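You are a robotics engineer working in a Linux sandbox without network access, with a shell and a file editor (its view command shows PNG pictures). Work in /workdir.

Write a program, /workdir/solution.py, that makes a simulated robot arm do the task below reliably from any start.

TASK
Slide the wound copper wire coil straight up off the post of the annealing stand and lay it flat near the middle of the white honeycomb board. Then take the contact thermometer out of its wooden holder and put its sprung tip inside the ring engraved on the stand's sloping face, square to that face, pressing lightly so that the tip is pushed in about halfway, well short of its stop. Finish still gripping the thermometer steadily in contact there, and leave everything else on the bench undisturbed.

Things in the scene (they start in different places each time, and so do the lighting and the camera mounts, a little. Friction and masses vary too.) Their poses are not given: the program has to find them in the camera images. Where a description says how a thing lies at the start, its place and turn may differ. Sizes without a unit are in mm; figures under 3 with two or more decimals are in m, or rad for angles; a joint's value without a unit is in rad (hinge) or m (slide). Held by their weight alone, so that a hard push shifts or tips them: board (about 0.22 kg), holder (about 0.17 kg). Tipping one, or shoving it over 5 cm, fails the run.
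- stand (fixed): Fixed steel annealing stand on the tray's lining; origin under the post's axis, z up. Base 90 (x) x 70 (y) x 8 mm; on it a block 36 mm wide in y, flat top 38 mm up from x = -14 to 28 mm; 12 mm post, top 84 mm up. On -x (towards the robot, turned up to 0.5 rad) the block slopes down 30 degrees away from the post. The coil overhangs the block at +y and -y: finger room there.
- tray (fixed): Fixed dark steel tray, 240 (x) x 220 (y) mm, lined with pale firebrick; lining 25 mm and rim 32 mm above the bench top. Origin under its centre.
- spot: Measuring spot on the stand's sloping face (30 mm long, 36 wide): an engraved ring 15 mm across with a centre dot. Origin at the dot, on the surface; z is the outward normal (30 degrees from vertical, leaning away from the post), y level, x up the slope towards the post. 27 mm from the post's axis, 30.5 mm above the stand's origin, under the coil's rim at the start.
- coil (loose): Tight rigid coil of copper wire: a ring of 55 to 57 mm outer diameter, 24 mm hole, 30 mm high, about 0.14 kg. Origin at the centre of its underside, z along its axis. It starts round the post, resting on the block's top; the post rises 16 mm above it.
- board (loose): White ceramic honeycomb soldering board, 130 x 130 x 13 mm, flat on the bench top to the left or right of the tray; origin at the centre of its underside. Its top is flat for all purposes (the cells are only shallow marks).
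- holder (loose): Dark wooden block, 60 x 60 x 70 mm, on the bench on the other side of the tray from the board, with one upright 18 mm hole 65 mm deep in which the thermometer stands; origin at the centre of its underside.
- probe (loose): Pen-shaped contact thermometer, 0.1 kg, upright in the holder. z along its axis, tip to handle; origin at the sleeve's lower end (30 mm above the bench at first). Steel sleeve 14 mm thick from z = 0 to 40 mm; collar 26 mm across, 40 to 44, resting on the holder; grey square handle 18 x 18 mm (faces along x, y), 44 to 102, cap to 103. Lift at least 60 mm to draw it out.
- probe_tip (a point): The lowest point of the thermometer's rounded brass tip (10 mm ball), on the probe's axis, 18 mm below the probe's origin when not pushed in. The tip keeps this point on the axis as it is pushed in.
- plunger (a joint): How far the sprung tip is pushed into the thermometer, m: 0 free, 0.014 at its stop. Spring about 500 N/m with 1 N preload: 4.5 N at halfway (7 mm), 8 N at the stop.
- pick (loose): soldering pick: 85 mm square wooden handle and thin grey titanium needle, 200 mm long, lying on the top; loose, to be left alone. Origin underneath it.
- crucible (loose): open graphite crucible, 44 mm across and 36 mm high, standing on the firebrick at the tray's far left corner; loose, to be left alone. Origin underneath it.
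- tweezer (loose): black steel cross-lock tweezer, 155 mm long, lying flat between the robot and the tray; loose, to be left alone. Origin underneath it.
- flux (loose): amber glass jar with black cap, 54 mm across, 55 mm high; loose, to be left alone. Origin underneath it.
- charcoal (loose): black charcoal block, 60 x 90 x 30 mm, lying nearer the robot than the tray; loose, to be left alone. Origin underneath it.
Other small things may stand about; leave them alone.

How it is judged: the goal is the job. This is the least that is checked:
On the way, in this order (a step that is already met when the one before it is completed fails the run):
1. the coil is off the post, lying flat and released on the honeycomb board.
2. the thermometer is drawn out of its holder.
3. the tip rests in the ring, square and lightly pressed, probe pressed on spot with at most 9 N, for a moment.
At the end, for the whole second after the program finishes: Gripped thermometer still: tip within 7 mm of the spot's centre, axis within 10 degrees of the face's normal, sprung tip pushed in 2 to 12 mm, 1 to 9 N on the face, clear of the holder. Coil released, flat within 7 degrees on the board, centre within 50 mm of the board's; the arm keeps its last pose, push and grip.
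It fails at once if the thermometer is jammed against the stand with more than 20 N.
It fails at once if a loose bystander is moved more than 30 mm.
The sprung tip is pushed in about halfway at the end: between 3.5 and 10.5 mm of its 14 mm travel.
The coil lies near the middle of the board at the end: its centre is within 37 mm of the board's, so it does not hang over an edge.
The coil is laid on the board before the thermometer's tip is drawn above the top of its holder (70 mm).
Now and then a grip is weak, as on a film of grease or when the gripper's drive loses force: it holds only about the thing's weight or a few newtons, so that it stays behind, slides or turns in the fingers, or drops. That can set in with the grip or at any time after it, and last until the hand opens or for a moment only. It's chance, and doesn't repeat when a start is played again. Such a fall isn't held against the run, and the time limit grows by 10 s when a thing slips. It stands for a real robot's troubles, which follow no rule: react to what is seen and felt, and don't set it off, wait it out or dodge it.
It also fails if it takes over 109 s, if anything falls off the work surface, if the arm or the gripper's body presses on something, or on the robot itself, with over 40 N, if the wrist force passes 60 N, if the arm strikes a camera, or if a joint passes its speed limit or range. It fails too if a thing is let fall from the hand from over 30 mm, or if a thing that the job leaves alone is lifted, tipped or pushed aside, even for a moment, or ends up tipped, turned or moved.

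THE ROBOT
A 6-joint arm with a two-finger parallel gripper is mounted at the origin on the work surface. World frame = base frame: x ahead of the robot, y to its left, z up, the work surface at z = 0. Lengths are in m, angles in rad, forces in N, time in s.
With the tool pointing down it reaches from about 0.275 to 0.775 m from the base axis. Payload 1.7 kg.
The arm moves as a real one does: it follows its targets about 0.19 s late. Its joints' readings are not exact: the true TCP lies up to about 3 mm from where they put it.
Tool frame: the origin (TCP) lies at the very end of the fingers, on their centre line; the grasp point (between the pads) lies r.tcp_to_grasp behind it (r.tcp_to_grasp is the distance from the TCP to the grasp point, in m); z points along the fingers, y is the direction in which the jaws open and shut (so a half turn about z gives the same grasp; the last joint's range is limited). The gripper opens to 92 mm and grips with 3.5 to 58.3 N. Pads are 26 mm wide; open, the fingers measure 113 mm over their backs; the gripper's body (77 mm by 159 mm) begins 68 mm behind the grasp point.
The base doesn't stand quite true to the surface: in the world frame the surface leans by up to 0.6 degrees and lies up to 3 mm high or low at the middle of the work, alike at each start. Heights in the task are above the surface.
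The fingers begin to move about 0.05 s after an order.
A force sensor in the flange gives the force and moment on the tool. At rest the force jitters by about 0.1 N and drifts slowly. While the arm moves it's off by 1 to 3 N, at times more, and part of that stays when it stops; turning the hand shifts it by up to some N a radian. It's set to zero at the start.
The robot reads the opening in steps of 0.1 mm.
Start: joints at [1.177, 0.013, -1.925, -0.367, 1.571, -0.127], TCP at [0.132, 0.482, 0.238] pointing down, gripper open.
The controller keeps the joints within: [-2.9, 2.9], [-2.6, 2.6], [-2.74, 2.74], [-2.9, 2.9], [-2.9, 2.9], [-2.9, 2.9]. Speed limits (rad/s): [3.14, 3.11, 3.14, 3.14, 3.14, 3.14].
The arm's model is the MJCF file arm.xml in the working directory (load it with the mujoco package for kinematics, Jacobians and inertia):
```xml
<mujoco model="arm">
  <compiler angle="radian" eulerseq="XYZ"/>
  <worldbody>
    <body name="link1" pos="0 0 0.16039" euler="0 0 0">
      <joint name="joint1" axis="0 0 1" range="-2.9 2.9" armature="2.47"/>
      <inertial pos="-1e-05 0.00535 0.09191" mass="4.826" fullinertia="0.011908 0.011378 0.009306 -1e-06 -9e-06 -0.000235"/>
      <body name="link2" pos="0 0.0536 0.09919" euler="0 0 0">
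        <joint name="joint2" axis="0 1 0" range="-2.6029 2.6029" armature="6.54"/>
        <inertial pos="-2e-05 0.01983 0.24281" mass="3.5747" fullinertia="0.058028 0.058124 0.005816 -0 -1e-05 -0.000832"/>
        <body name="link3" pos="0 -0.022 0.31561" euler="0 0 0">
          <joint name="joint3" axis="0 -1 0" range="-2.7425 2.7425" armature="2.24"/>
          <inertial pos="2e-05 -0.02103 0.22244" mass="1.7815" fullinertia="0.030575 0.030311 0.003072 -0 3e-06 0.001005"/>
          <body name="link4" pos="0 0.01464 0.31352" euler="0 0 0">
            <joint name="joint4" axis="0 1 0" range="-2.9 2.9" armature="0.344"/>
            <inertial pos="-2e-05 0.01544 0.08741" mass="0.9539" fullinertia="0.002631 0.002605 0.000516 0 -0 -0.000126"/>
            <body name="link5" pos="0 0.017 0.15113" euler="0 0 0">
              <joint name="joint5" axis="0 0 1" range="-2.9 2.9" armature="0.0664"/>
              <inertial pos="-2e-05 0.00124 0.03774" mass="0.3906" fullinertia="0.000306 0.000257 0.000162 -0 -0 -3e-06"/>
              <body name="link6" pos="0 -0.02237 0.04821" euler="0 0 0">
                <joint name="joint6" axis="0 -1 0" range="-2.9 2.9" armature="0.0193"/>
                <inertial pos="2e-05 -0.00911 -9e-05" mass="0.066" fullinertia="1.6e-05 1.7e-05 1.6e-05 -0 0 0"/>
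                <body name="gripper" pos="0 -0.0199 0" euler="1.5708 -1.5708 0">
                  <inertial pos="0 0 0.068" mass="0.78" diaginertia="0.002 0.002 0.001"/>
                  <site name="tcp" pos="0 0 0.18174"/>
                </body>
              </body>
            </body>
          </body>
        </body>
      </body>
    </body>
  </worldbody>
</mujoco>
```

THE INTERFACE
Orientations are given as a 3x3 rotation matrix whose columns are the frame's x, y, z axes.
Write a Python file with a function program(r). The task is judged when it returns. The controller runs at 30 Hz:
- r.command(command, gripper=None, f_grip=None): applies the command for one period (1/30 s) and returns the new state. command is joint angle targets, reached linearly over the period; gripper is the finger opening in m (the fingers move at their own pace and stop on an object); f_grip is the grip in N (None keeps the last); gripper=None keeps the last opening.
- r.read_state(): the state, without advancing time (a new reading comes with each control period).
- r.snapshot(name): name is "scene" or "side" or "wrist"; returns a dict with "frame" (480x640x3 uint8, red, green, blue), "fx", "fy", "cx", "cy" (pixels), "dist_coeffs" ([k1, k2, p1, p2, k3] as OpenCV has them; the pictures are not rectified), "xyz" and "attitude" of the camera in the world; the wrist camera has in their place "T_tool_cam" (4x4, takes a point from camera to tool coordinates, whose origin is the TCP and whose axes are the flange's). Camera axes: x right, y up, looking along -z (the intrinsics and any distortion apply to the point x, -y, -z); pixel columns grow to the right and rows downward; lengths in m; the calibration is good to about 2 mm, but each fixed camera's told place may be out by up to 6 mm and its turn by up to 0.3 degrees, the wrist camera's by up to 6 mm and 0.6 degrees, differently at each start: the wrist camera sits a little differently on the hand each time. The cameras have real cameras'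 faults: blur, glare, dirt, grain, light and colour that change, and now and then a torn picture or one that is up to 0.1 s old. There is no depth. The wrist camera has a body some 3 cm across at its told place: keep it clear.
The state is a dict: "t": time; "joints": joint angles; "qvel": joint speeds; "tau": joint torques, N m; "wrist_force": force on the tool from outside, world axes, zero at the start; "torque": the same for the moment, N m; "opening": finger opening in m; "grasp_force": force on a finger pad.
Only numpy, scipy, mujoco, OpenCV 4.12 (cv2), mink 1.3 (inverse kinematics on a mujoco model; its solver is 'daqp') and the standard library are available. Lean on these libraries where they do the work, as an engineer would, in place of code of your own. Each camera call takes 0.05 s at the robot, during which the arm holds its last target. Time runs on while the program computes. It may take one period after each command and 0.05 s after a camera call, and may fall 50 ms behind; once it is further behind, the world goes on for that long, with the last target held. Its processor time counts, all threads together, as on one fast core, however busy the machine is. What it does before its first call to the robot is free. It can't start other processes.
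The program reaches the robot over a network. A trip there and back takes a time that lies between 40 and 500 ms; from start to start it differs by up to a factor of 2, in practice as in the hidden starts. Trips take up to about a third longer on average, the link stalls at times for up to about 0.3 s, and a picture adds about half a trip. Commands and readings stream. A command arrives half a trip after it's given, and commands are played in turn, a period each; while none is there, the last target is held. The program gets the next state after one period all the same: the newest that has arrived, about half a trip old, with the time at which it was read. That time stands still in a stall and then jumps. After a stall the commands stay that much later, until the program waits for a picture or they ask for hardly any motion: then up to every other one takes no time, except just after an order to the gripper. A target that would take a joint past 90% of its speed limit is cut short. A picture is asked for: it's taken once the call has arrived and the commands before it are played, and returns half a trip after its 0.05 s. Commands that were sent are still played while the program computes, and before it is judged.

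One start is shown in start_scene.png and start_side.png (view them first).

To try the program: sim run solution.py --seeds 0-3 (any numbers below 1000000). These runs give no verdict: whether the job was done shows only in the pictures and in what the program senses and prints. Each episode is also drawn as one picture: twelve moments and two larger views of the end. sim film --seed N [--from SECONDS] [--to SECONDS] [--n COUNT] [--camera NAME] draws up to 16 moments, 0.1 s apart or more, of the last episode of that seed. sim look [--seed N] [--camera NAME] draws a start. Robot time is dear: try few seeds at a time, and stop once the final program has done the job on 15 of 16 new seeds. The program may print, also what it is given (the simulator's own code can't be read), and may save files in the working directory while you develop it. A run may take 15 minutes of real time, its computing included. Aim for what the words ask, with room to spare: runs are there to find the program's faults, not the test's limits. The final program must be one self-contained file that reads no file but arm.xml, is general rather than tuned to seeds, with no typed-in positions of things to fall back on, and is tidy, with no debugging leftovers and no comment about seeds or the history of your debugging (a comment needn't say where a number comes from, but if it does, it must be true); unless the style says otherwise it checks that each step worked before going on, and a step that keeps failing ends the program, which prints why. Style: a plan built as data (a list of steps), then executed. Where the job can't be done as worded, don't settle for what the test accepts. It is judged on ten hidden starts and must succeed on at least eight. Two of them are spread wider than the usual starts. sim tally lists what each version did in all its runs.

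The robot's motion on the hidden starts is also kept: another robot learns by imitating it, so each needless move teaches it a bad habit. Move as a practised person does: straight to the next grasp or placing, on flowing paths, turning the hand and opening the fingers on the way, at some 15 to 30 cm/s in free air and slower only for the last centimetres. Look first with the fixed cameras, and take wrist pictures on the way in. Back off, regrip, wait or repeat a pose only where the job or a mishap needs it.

View /workdir/start_scene.png

View /workdir/start_side.png

```bash
cd /workdir; ls -la; cat arm.xml | head -5; sim --help; sim run --help; sim look --help; sim film --help; nproc; python -V
```

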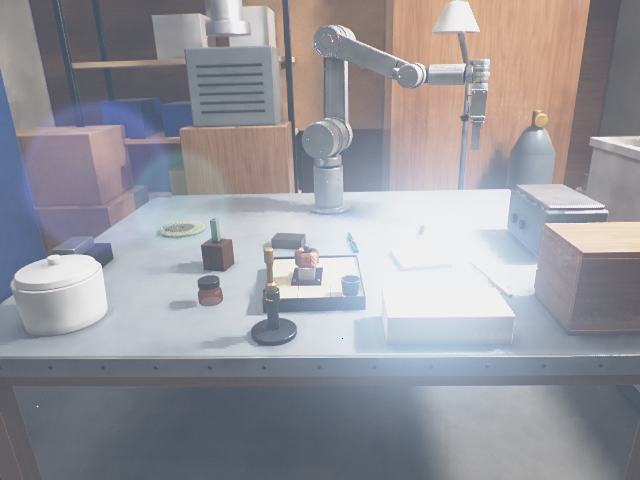

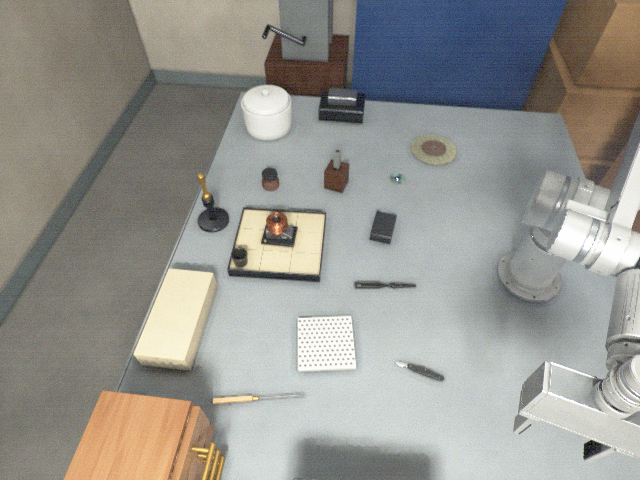

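```text
total 940
drwxr-xr-x  3 agent agent   4096 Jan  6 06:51 .
drwxr-xr-x 23 root  root    4096 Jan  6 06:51 ..
-rw-r--r--  1 agent agent   2080 Jan  1  1970 arm.xml
drwxr-xr-x  2 agent agent   4096 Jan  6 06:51 pics
-rw-r--r--  1 agent agent 357018 Jan  1  1970 start_scene.png
-rw-r--r--  1 agent agent 585708 Jan  1  1970 start_side.png
<mujoco model="arm">
  <compiler angle="radian" eulerseq="XYZ"/>
  <worldbody>
    <body name="link1" pos="0 0 0.16039" euler="0 0 0">
      <joint name="joint1" axis="0 0 1" range="-2.9 2.9" armature="2.47"/>
usage: sim [-h] {run,look,film,tally} ...

positional arguments:
  {run,look,film,tally}

options:
  -h, --help            show this help message and exit
usage: sim run [-h] [--seeds SEEDS] [--film] program

positional arguments:
  program

options:
  -h, --help     show this help message and exit
  --seeds SEEDS
  --film
usage: sim look [-h] [--seed SEED] [--camera CAMERA]

options:
  -h, --help       show this help message and exit
  --seed SEED
  --camera CAMERA
usage: sim film [-h] [--seed SEED] [--from START] [--to STOP] [--n N]
                [--camera CAMERA]

options:
  -h, --help       show this help message and exit
  --seed SEED
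  --from START
  --to STOP
  --n N
  --camera CAMERA
4
Python 3.13.15
```

```bash
cd /workdir; for s in 0 1; do sim look --seed $s; done; sim look --seed 1 --camera wrist; ls -la pics; sim tally
```

```text
picture: /workdir/pics/look_1.png
picture: /workdir/pics/look_2.png
picture: /workdir/pics/look_3.png
total 1320
drwxr-xr-x 2 agent agent   4096 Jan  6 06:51 .
drwxr-xr-x 3 agent agent   4096 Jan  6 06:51 ..
-rw-r--r-- 1 agent agent 608592 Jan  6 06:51 look_1.png
-rw-r--r-- 1 agent agent 383175 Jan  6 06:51 look_2.png
-rw-r--r-- 1 agent agent 344769 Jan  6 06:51 look_3.png
no runs yet
```

View /workdir/pics/look_1.png

View /workdir/pics/look_2.png

View /workdir/pics/look_3.png

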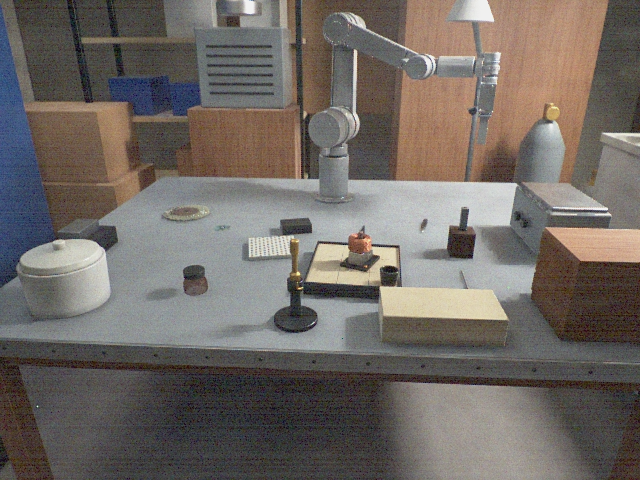

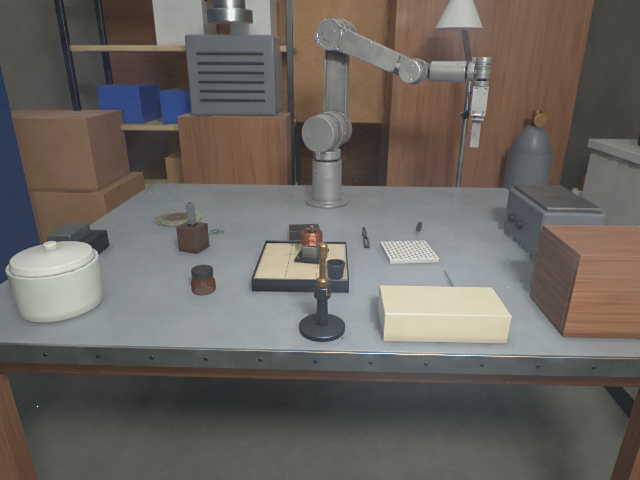

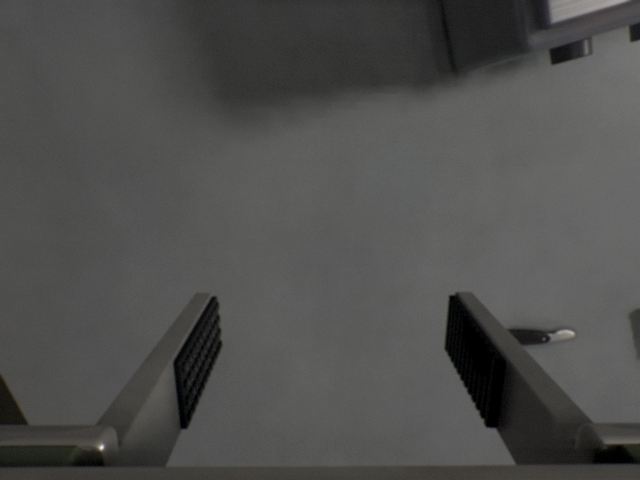

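```bash
cd /workdir; mkdir -p data dev; cat > dev/grab.py <<'E'
import pickle, time, os, numpy as np
def program(r):
    out={}
    print([a for a in dir(r) if not a.startswith('_')], r.tcp_to_grasp)
    s=r.read_state(); print(s)
    for n in ("side","scene","wrist","side"):
        p=r.snapshot(n); out.setdefault(n,[]).append(p)
        print(n, r.read_state()['t'], {k:(np.round(v,4).tolist()) for k,v in p.items() if k!='frame'})
    out['state']=s
    k=len([f for f in os.listdir('data') if f.startswith('g')])
    pickle.dump(out,open('data/g_%d_%d.pkl'%(time.time(),os.getpid()),'wb'))
E
time sim run dev/grab.py --seeds 0-1; ls data
```

```text
seed 0: ran (3.19 s)
  peaks (forces smoothed over 0.04 s; joint_speed as a share of its limit): {'wrist_N': 0.03, 'joint_speed': 0.0}
  printed:
    ['MotionError', 'command', 'read_state', 'snapshot', 'tcp_to_grasp'] 0.0115
    {'t': 0.0, 'joints': array([ 1.17719717,  0.0132901 , -1.92599752, -0.36720026,  1.57080172,
           -0.12681401]), 'qvel': array([ 5.85535843e-04, -3.29645884e-04, -1.36005848e-03, -3.92535687e-04,
           -8.38755905e-04,  9.49707064e-06]), 'tau': array([-3.70879688e-02, -1.31776096e+01,  1.55416523e+01, -3.21318330e+00,
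           -1.43197842e-02,  1.50586302e-02]), 'wrist_force': array([0., 0., 0.]), 'torque': array([-2.98966499e-05, -4.20655416e-04,  2.54458836e-04]), 'grasp_force': 0.0, 'opening': 0.09190999999999999}
    side 0.3167 {'fx': 434.235, 'fy': 434.235, 'cx': 321.485, 'cy': 241.515, 'dist_coeffs': [0.0, 0.0, 0.0, 0.0, 0.0], 'xyz': [0.4712, 0.7099, 0.9347], 'attitude': [[-0.9899, 0.1201, -0.0755], [-0.1405, -0.7542, 0.6414], [0.0201, 0.6455, 0.7635]]}
    scene 0.8333 {'fx': 461.06, 'fy': 460.9133, 'cx': 322.1, 'cy': 239.1867, 'dist_coeffs': [0.0076, -0.0499, -0.0001, -0.0005, 0.0331], 'xyz': [1.6577, 0.0551, 0.5141], 'attitude': [[-0.0567, -0.3759, 0.9249], [0.9984, -0.0219, 0.0523], [0.0006, 0.9264, 0.3766]]}
    wrist 1.275 {'fx': 432.4, 'fy': 432.2, 'cx': 320.5, 'cy': 239.9, 'dist_coeffs': [-0.028, 0.0185, 0.0, 0.0, 0.0], 'T_tool_cam': [[0.0003, 0.9603, 0.2791, 0.0789], [1.0, 0.0, -0.0013, -0.0089], [-0.0012, 0.2791, -0.9603, -0.1625], [0.0, 0.0, 0.0, 1.0]]}
    side 1.725 {'fx': 434.235, 'fy': 434.235, 'cx': 321.485, 'cy': 241.515, 'dist_coeffs': [0.0, 0.0, 0.0, 0.0, 0.0], 'xyz': [0.4712, 0.7099, 0.9347], 'attitude': [[-0.9899, 0.1201, -0.0755], [-0.1405, -0.7542, 0.6414], [0.0201, 0.6455, 0.7635]]}
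seed 1: ran (2.87 s)
  peaks (forces smoothed over 0.04 s; joint_speed as a share of its limit): {'wrist_N': 0.03, 'joint_speed': 0.0}
  printed:
    ['MotionError', 'command', 'read_state', 'snapshot', 'tcp_to_grasp'] 0.0115
    {'t': 0.0, 'joints': array([ 1.1772036 ,  0.01329599, -1.92600649, -0.36720666,  1.57080354,
           -0.126797  ]), 'qvel': array([-2.76273208e-04,  2.77869392e-04, -1.17624946e-03,  7.42733957e-05,
            1.55938967e-03,  1.09690218e-03]), 'tau': array([ -0.02890205, -13.2271098 ,  15.56033539,  -3.20757735,
             0.02739382,   0.03511188]), 'wrist_force': array([0., 0., 0.]), 'torque': array([0.00487564, 0.00325024, 0.00183719]), 'grasp_force': 0.0, 'opening': 0.09190999999999999}
    side 0.2583 {'fx': 434.235, 'fy': 434.235, 'cx': 321.485, 'cy': 241.515, 'dist_coeffs': [0.0, 0.0, 0.0, 0.0, 0.0], 'xyz': [0.4705, 0.7247, 0.9501], 'attitude': [[-0.9946, 0.0746, -0.0725], [-0.1037, -0.7632, 0.6377], [-0.0077, 0.6418, 0.7668]]}
    scene 0.6833 {'fx': 461.06, 'fy': 460.9133, 'cx': 322.1, 'cy': 239.1867, 'dist_coeffs': [0.0076, -0.0499, -0.0001, -0.0005, 0.0331], 'xyz': [1.6607, 0.0311, 0.4774], 'attitude': [[-0.0311, -0.3542, 0.9347], [0.9995, -0.0117, 0.0288], [0.0007, 0.9351, 0.3544]]}
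    wrist 1.1 {'fx': 432.4, 'fy': 432.2, 'cx': 320.5, 'cy': 239.9, 'dist_coeffs': [-0.028, 0.0185, 0.0, 0.0, 0.0], 'T_tool_cam': [[0.0003, 0.9603, 0.2791, 0.0789], [1.0, 0.0, -0.0013, -0.0089], [-0.0012, 0.2791, -0.9603, -0.1625], [0.0, 0.0, 0.0, 1.0]]}
    side 1.45 {'fx': 434.235, 'fy': 434.235, 'cx': 321.485, 'cy': 241.515, 'dist_coeffs': [0.0, 0.0, 0.0, 0.0, 0.0], 'xyz': [0.4705, 0.7247, 0.9501], 'attitude': [[-0.9946, 0.0746, -0.0725], [-0.1037, -0.7632, 0.6377], [-0.0077, 0.6418, 0.7668]]}
2 run
g_1799218341_1092.pkl
g_1799218341_1093.pkl

real	0m12.588s
user	0m0.048s
sys	0m0.008s
```

```bash
cd /workdir; for s in $(seq 0 11); do sim look --seed $s --camera side >/dev/null; done; ls pics; cat > dev/mont.py <<'E'
import sys,cv2,numpy as np
def mont(ims,cols,path):
    h=max(i.shape[0] for i in ims); w=max(i.shape[1] for i in ims)
    rows=(len(ims)+cols-1)//cols
    M=np.zeros((rows*h,cols*w,3),np.uint8)
    for k,i in enumerate(ims): M[k//cols*h:k//cols*h+i.shape[0],k%cols*w:k%cols*w+i.shape[1]]=i
    cv2.imwrite(path,M)
E
python - <<'E'
import sys; sys.path.insert(0,'dev')
from mont import *
mont([cv2.imread(f'pics/look_{i}.png')[80:440,60:560] for i in range(4,16)],3,'/tmp/m.png')
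E
```

View /tmp/m.png

```text
look_1.png
look_10.png
look_11.png
look_12.png
look_13.png
look_14.png
look_15.png
look_2.png
look_3.png
look_4.png
look_5.png
look_6.png
look_7.png
look_8.png
look_9.png
```

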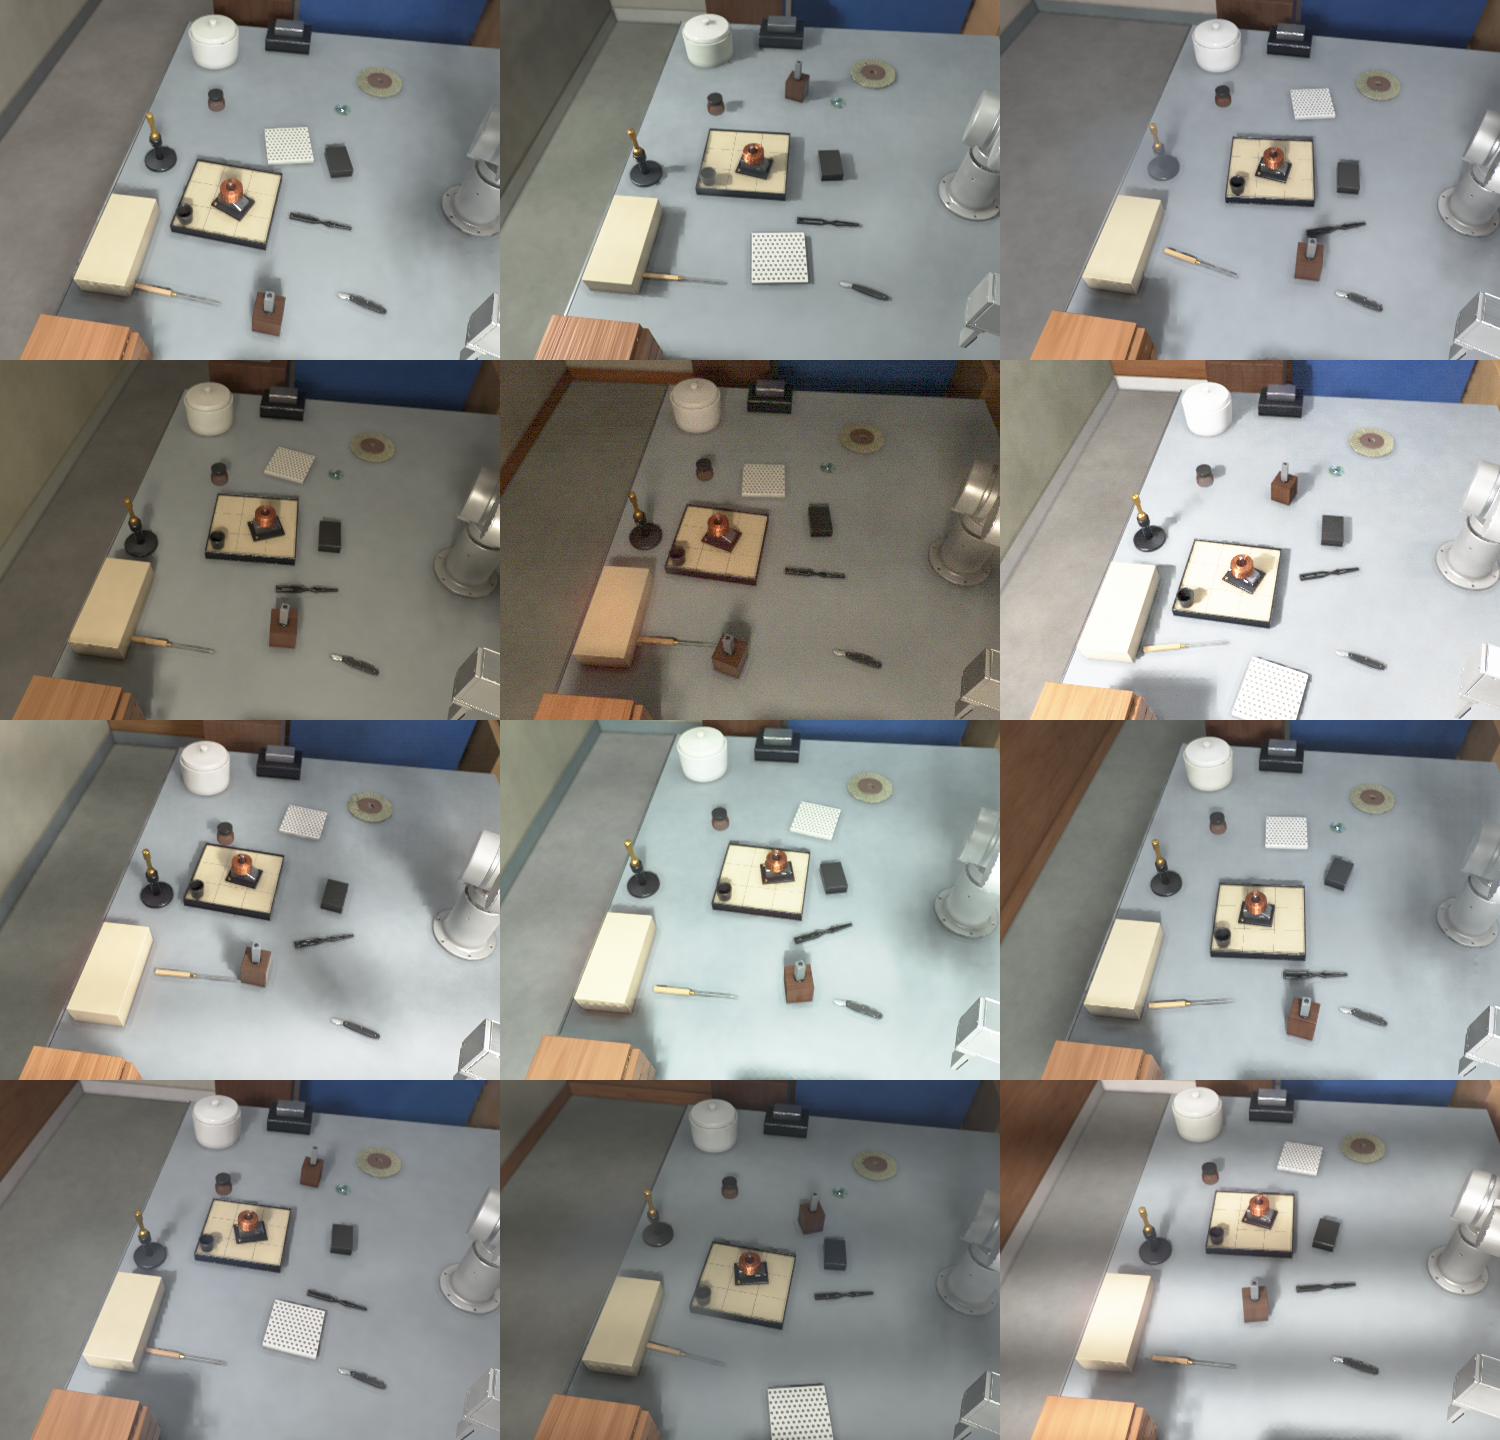

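```bash
cd /workdir; cat > dev/grab.py <<'E'
import pickle, time, os, numpy as np
def program(r):
    out={'state':r.read_state()}
    for n in ("side","scene","wrist"):
        out[n]=[r.snapshot(n)]
    k=int(abs(out['side'][0]['xyz'][0])*1e6)
    pickle.dump(out,open('data/g_%d.pkl'%k,'wb'))
    print('FILE g_%d.pkl'%k, r.read_state()['t'])
E
mv data/g_*_1092.pkl data/a.pkl; mv data/g_*_1093.pkl data/b.pkl
sim run dev/grab.py --seeds 2-17 > /tmp/o.txt; python - <<'E'
import re,os,pickle
t=open('/tmp/o.txt').read()
for s,f,tt in re.findall(r'seed (\d+):.*?FILE (\S+) (\S+)',t,re.S):
    os.rename('data/'+f,'data/s%s.pkl'%s); print(s,tt)
for f in 'ab':
    d=pickle.load(open(f'data/{f}.pkl','rb'))
    os.rename(f'data/{f}.pkl','data/s%d.pkl'%(0 if abs(d['side'][0]['xyz'][1]-.7099)<1e-3 else 1))
E
python - <<'E'
import sys,pickle; sys.path.insert(0,'dev')
from mont import *
D=[pickle.load(open(f'data/s{i}.pkl','rb')) for i in range(18)]
mont([d['scene'][0]['frame'][160:360,120:560,::-1] for d in D],3,'/tmp/m.png')
mont([cv2.resize(d['wrist'][0]['frame'][:,:,::-1],(400,300)) for d in D[:16]],4,'/tmp/m2.png')
for d in D: print(np.round(np.array(d['wrist'][0]['T_tool_cam'])[:3,3],4), d['wrist'][0]['fx'])
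import mujoco
m=mujoco.MjModel.from_xml_path('arm.xml'); dd=mujoco.MjData(m); dd.qpos[:]=D[0]['state']['joints']; mujoco.mj_forward(m,dd); print(dd.site_xpos,dd.site_xmat.reshape(3,3))
E
```

View /tmp/m.png

View /tmp/m2.png

```text
2 1.675
3 1.0083
4 1.2167
5 1.2917
6 0.95
7 1.825
8 1.0917
9 1.6333
10 1.1917
11 1.2667
12 1.1583
13 1.1667
14 1.2333
15 0.9833
16 1.2
17 1.6667
[ 0.0789 -0.0089 -0.1625] 432.4
[ 0.0789 -0.0089 -0.1625] 432.4
[ 0.0789 -0.0089 -0.1625] 432.4
[ 0.0789 -0.0089 -0.1625] 432.4
[ 0.0789 -0.0089 -0.1625] 432.4
[ 0.0789 -0.0089 -0.1625] 432.4
[ 0.0789 -0.0089 -0.1625] 432.4
[ 0.0789 -0.0089 -0.1625] 432.4
[ 0.0789 -0.0089 -0.1625] 432.4
[ 0.0789 -0.0089 -0.1625] 432.4
[ 0.0789 -0.0089 -0.1625] 432.4
[ 0.0789 -0.0089 -0.1625] 432.4
[ 0.0789 -0.0089 -0.1625] 432.4
[ 0.0789 -0.0089 -0.1625] 432.4
[ 0.0789 -0.0089 -0.1625] 432.4
[ 0.0789 -0.0089 -0.1625] 432.4
[ 0.0789 -0.0089 -0.1625] 432.4
[ 0.0789 -0.0089 -0.1625] 432.4
[[0.13170949 0.4820678  0.23796242]] [[ 2.63634910e-01  9.64622403e-01 -5.03652042e-04]
 [ 9.64621685e-01 -2.63635335e-01 -1.18927265e-03]
 [-1.27997952e-03 -1.72299894e-04 -9.99999166e-01]]
```

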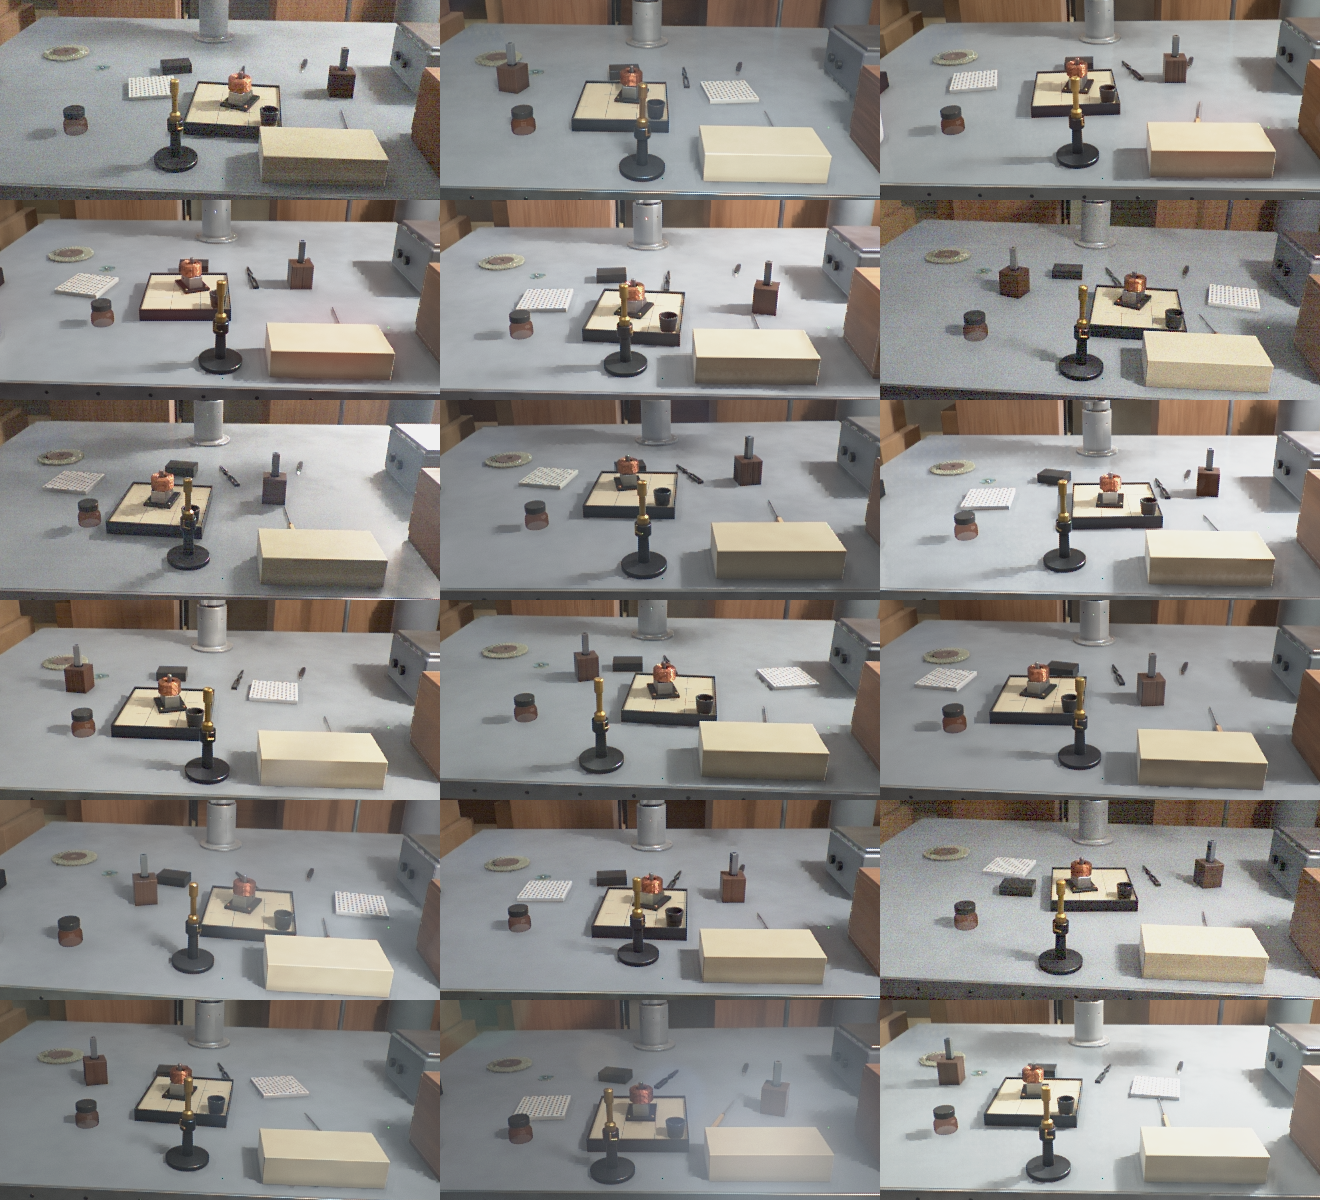

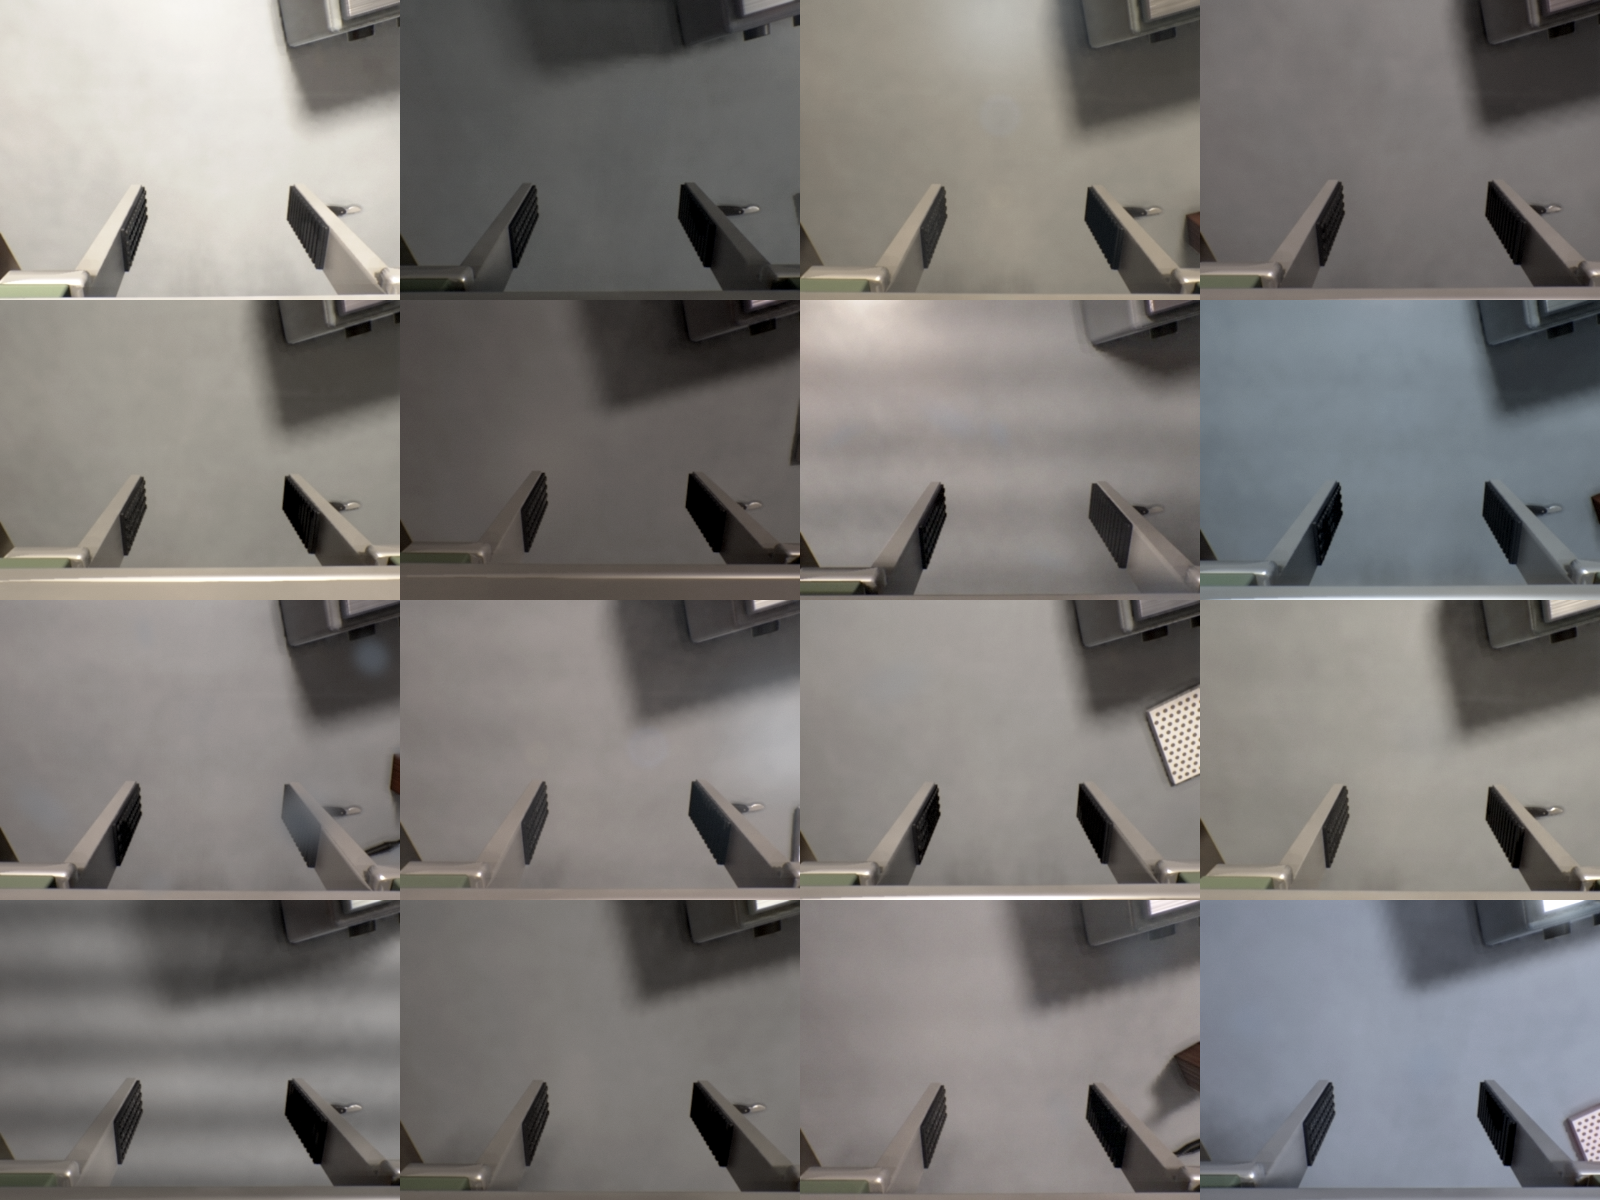

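```bash
cd /workdir; cat > dev/z.py <<'E'
import sys,pickle; sys.path.insert(0,'dev')
from mont import *
D=[pickle.load(open(f'data/s{i}.pkl','rb')) for i in range(18)]
def proj(p,P):
    T=np.array(p['T_tool_cam']); c=(np.array(P)-T[:3,3])@T[:3,:3]*[1,-1,-1]
    K=np.array([[p['fx'],0,p['cx']],[0,p['fy'],p['cy']],[0,0,1]])
    return cv2.projectPoints(c,np.zeros(3),np.zeros(3),K,np.array(p['dist_coeffs']))[0][:,0]
ims=[]
for i in (0,9,11):
    p=D[i]['wrist'][0]; im=(255*(p['frame'][:,:,::-1]/255)**.6).astype(np.uint8)
    im=cv2.resize(im,None,fx=4,fy=4,interpolation=cv2.INTER_CUBIC)
    for s in(-1,1):
        uv=proj(p,[[.013,s*.046,0],[-.013,s*.046,0],[-.013,s*.046,-.04],[.013,s*.046,-.04],[.013,s*.046,0],[.013,s*.0565,0]])
        cv2.polylines(im,[np.int32((uv+.5)*4)],False,(0,0,255),1)
    ims.append(np.hstack([im[270*4:470*4,90*4:250*4],im[270*4:470*4,420*4:580*4]]))
mont(ims[:2],1,'/tmp/m.png')
mont([cv2.resize(D[i]['side'][0]['frame'][130:420,200:440,::-1],None,fx=3,fy=3,interpolation=cv2.INTER_CUBIC) for i in (1,4,12,16)],2,'/tmp/m2.png')
E
python dev/z.py
```

View /tmp/m.png

View /tmp/m2.png

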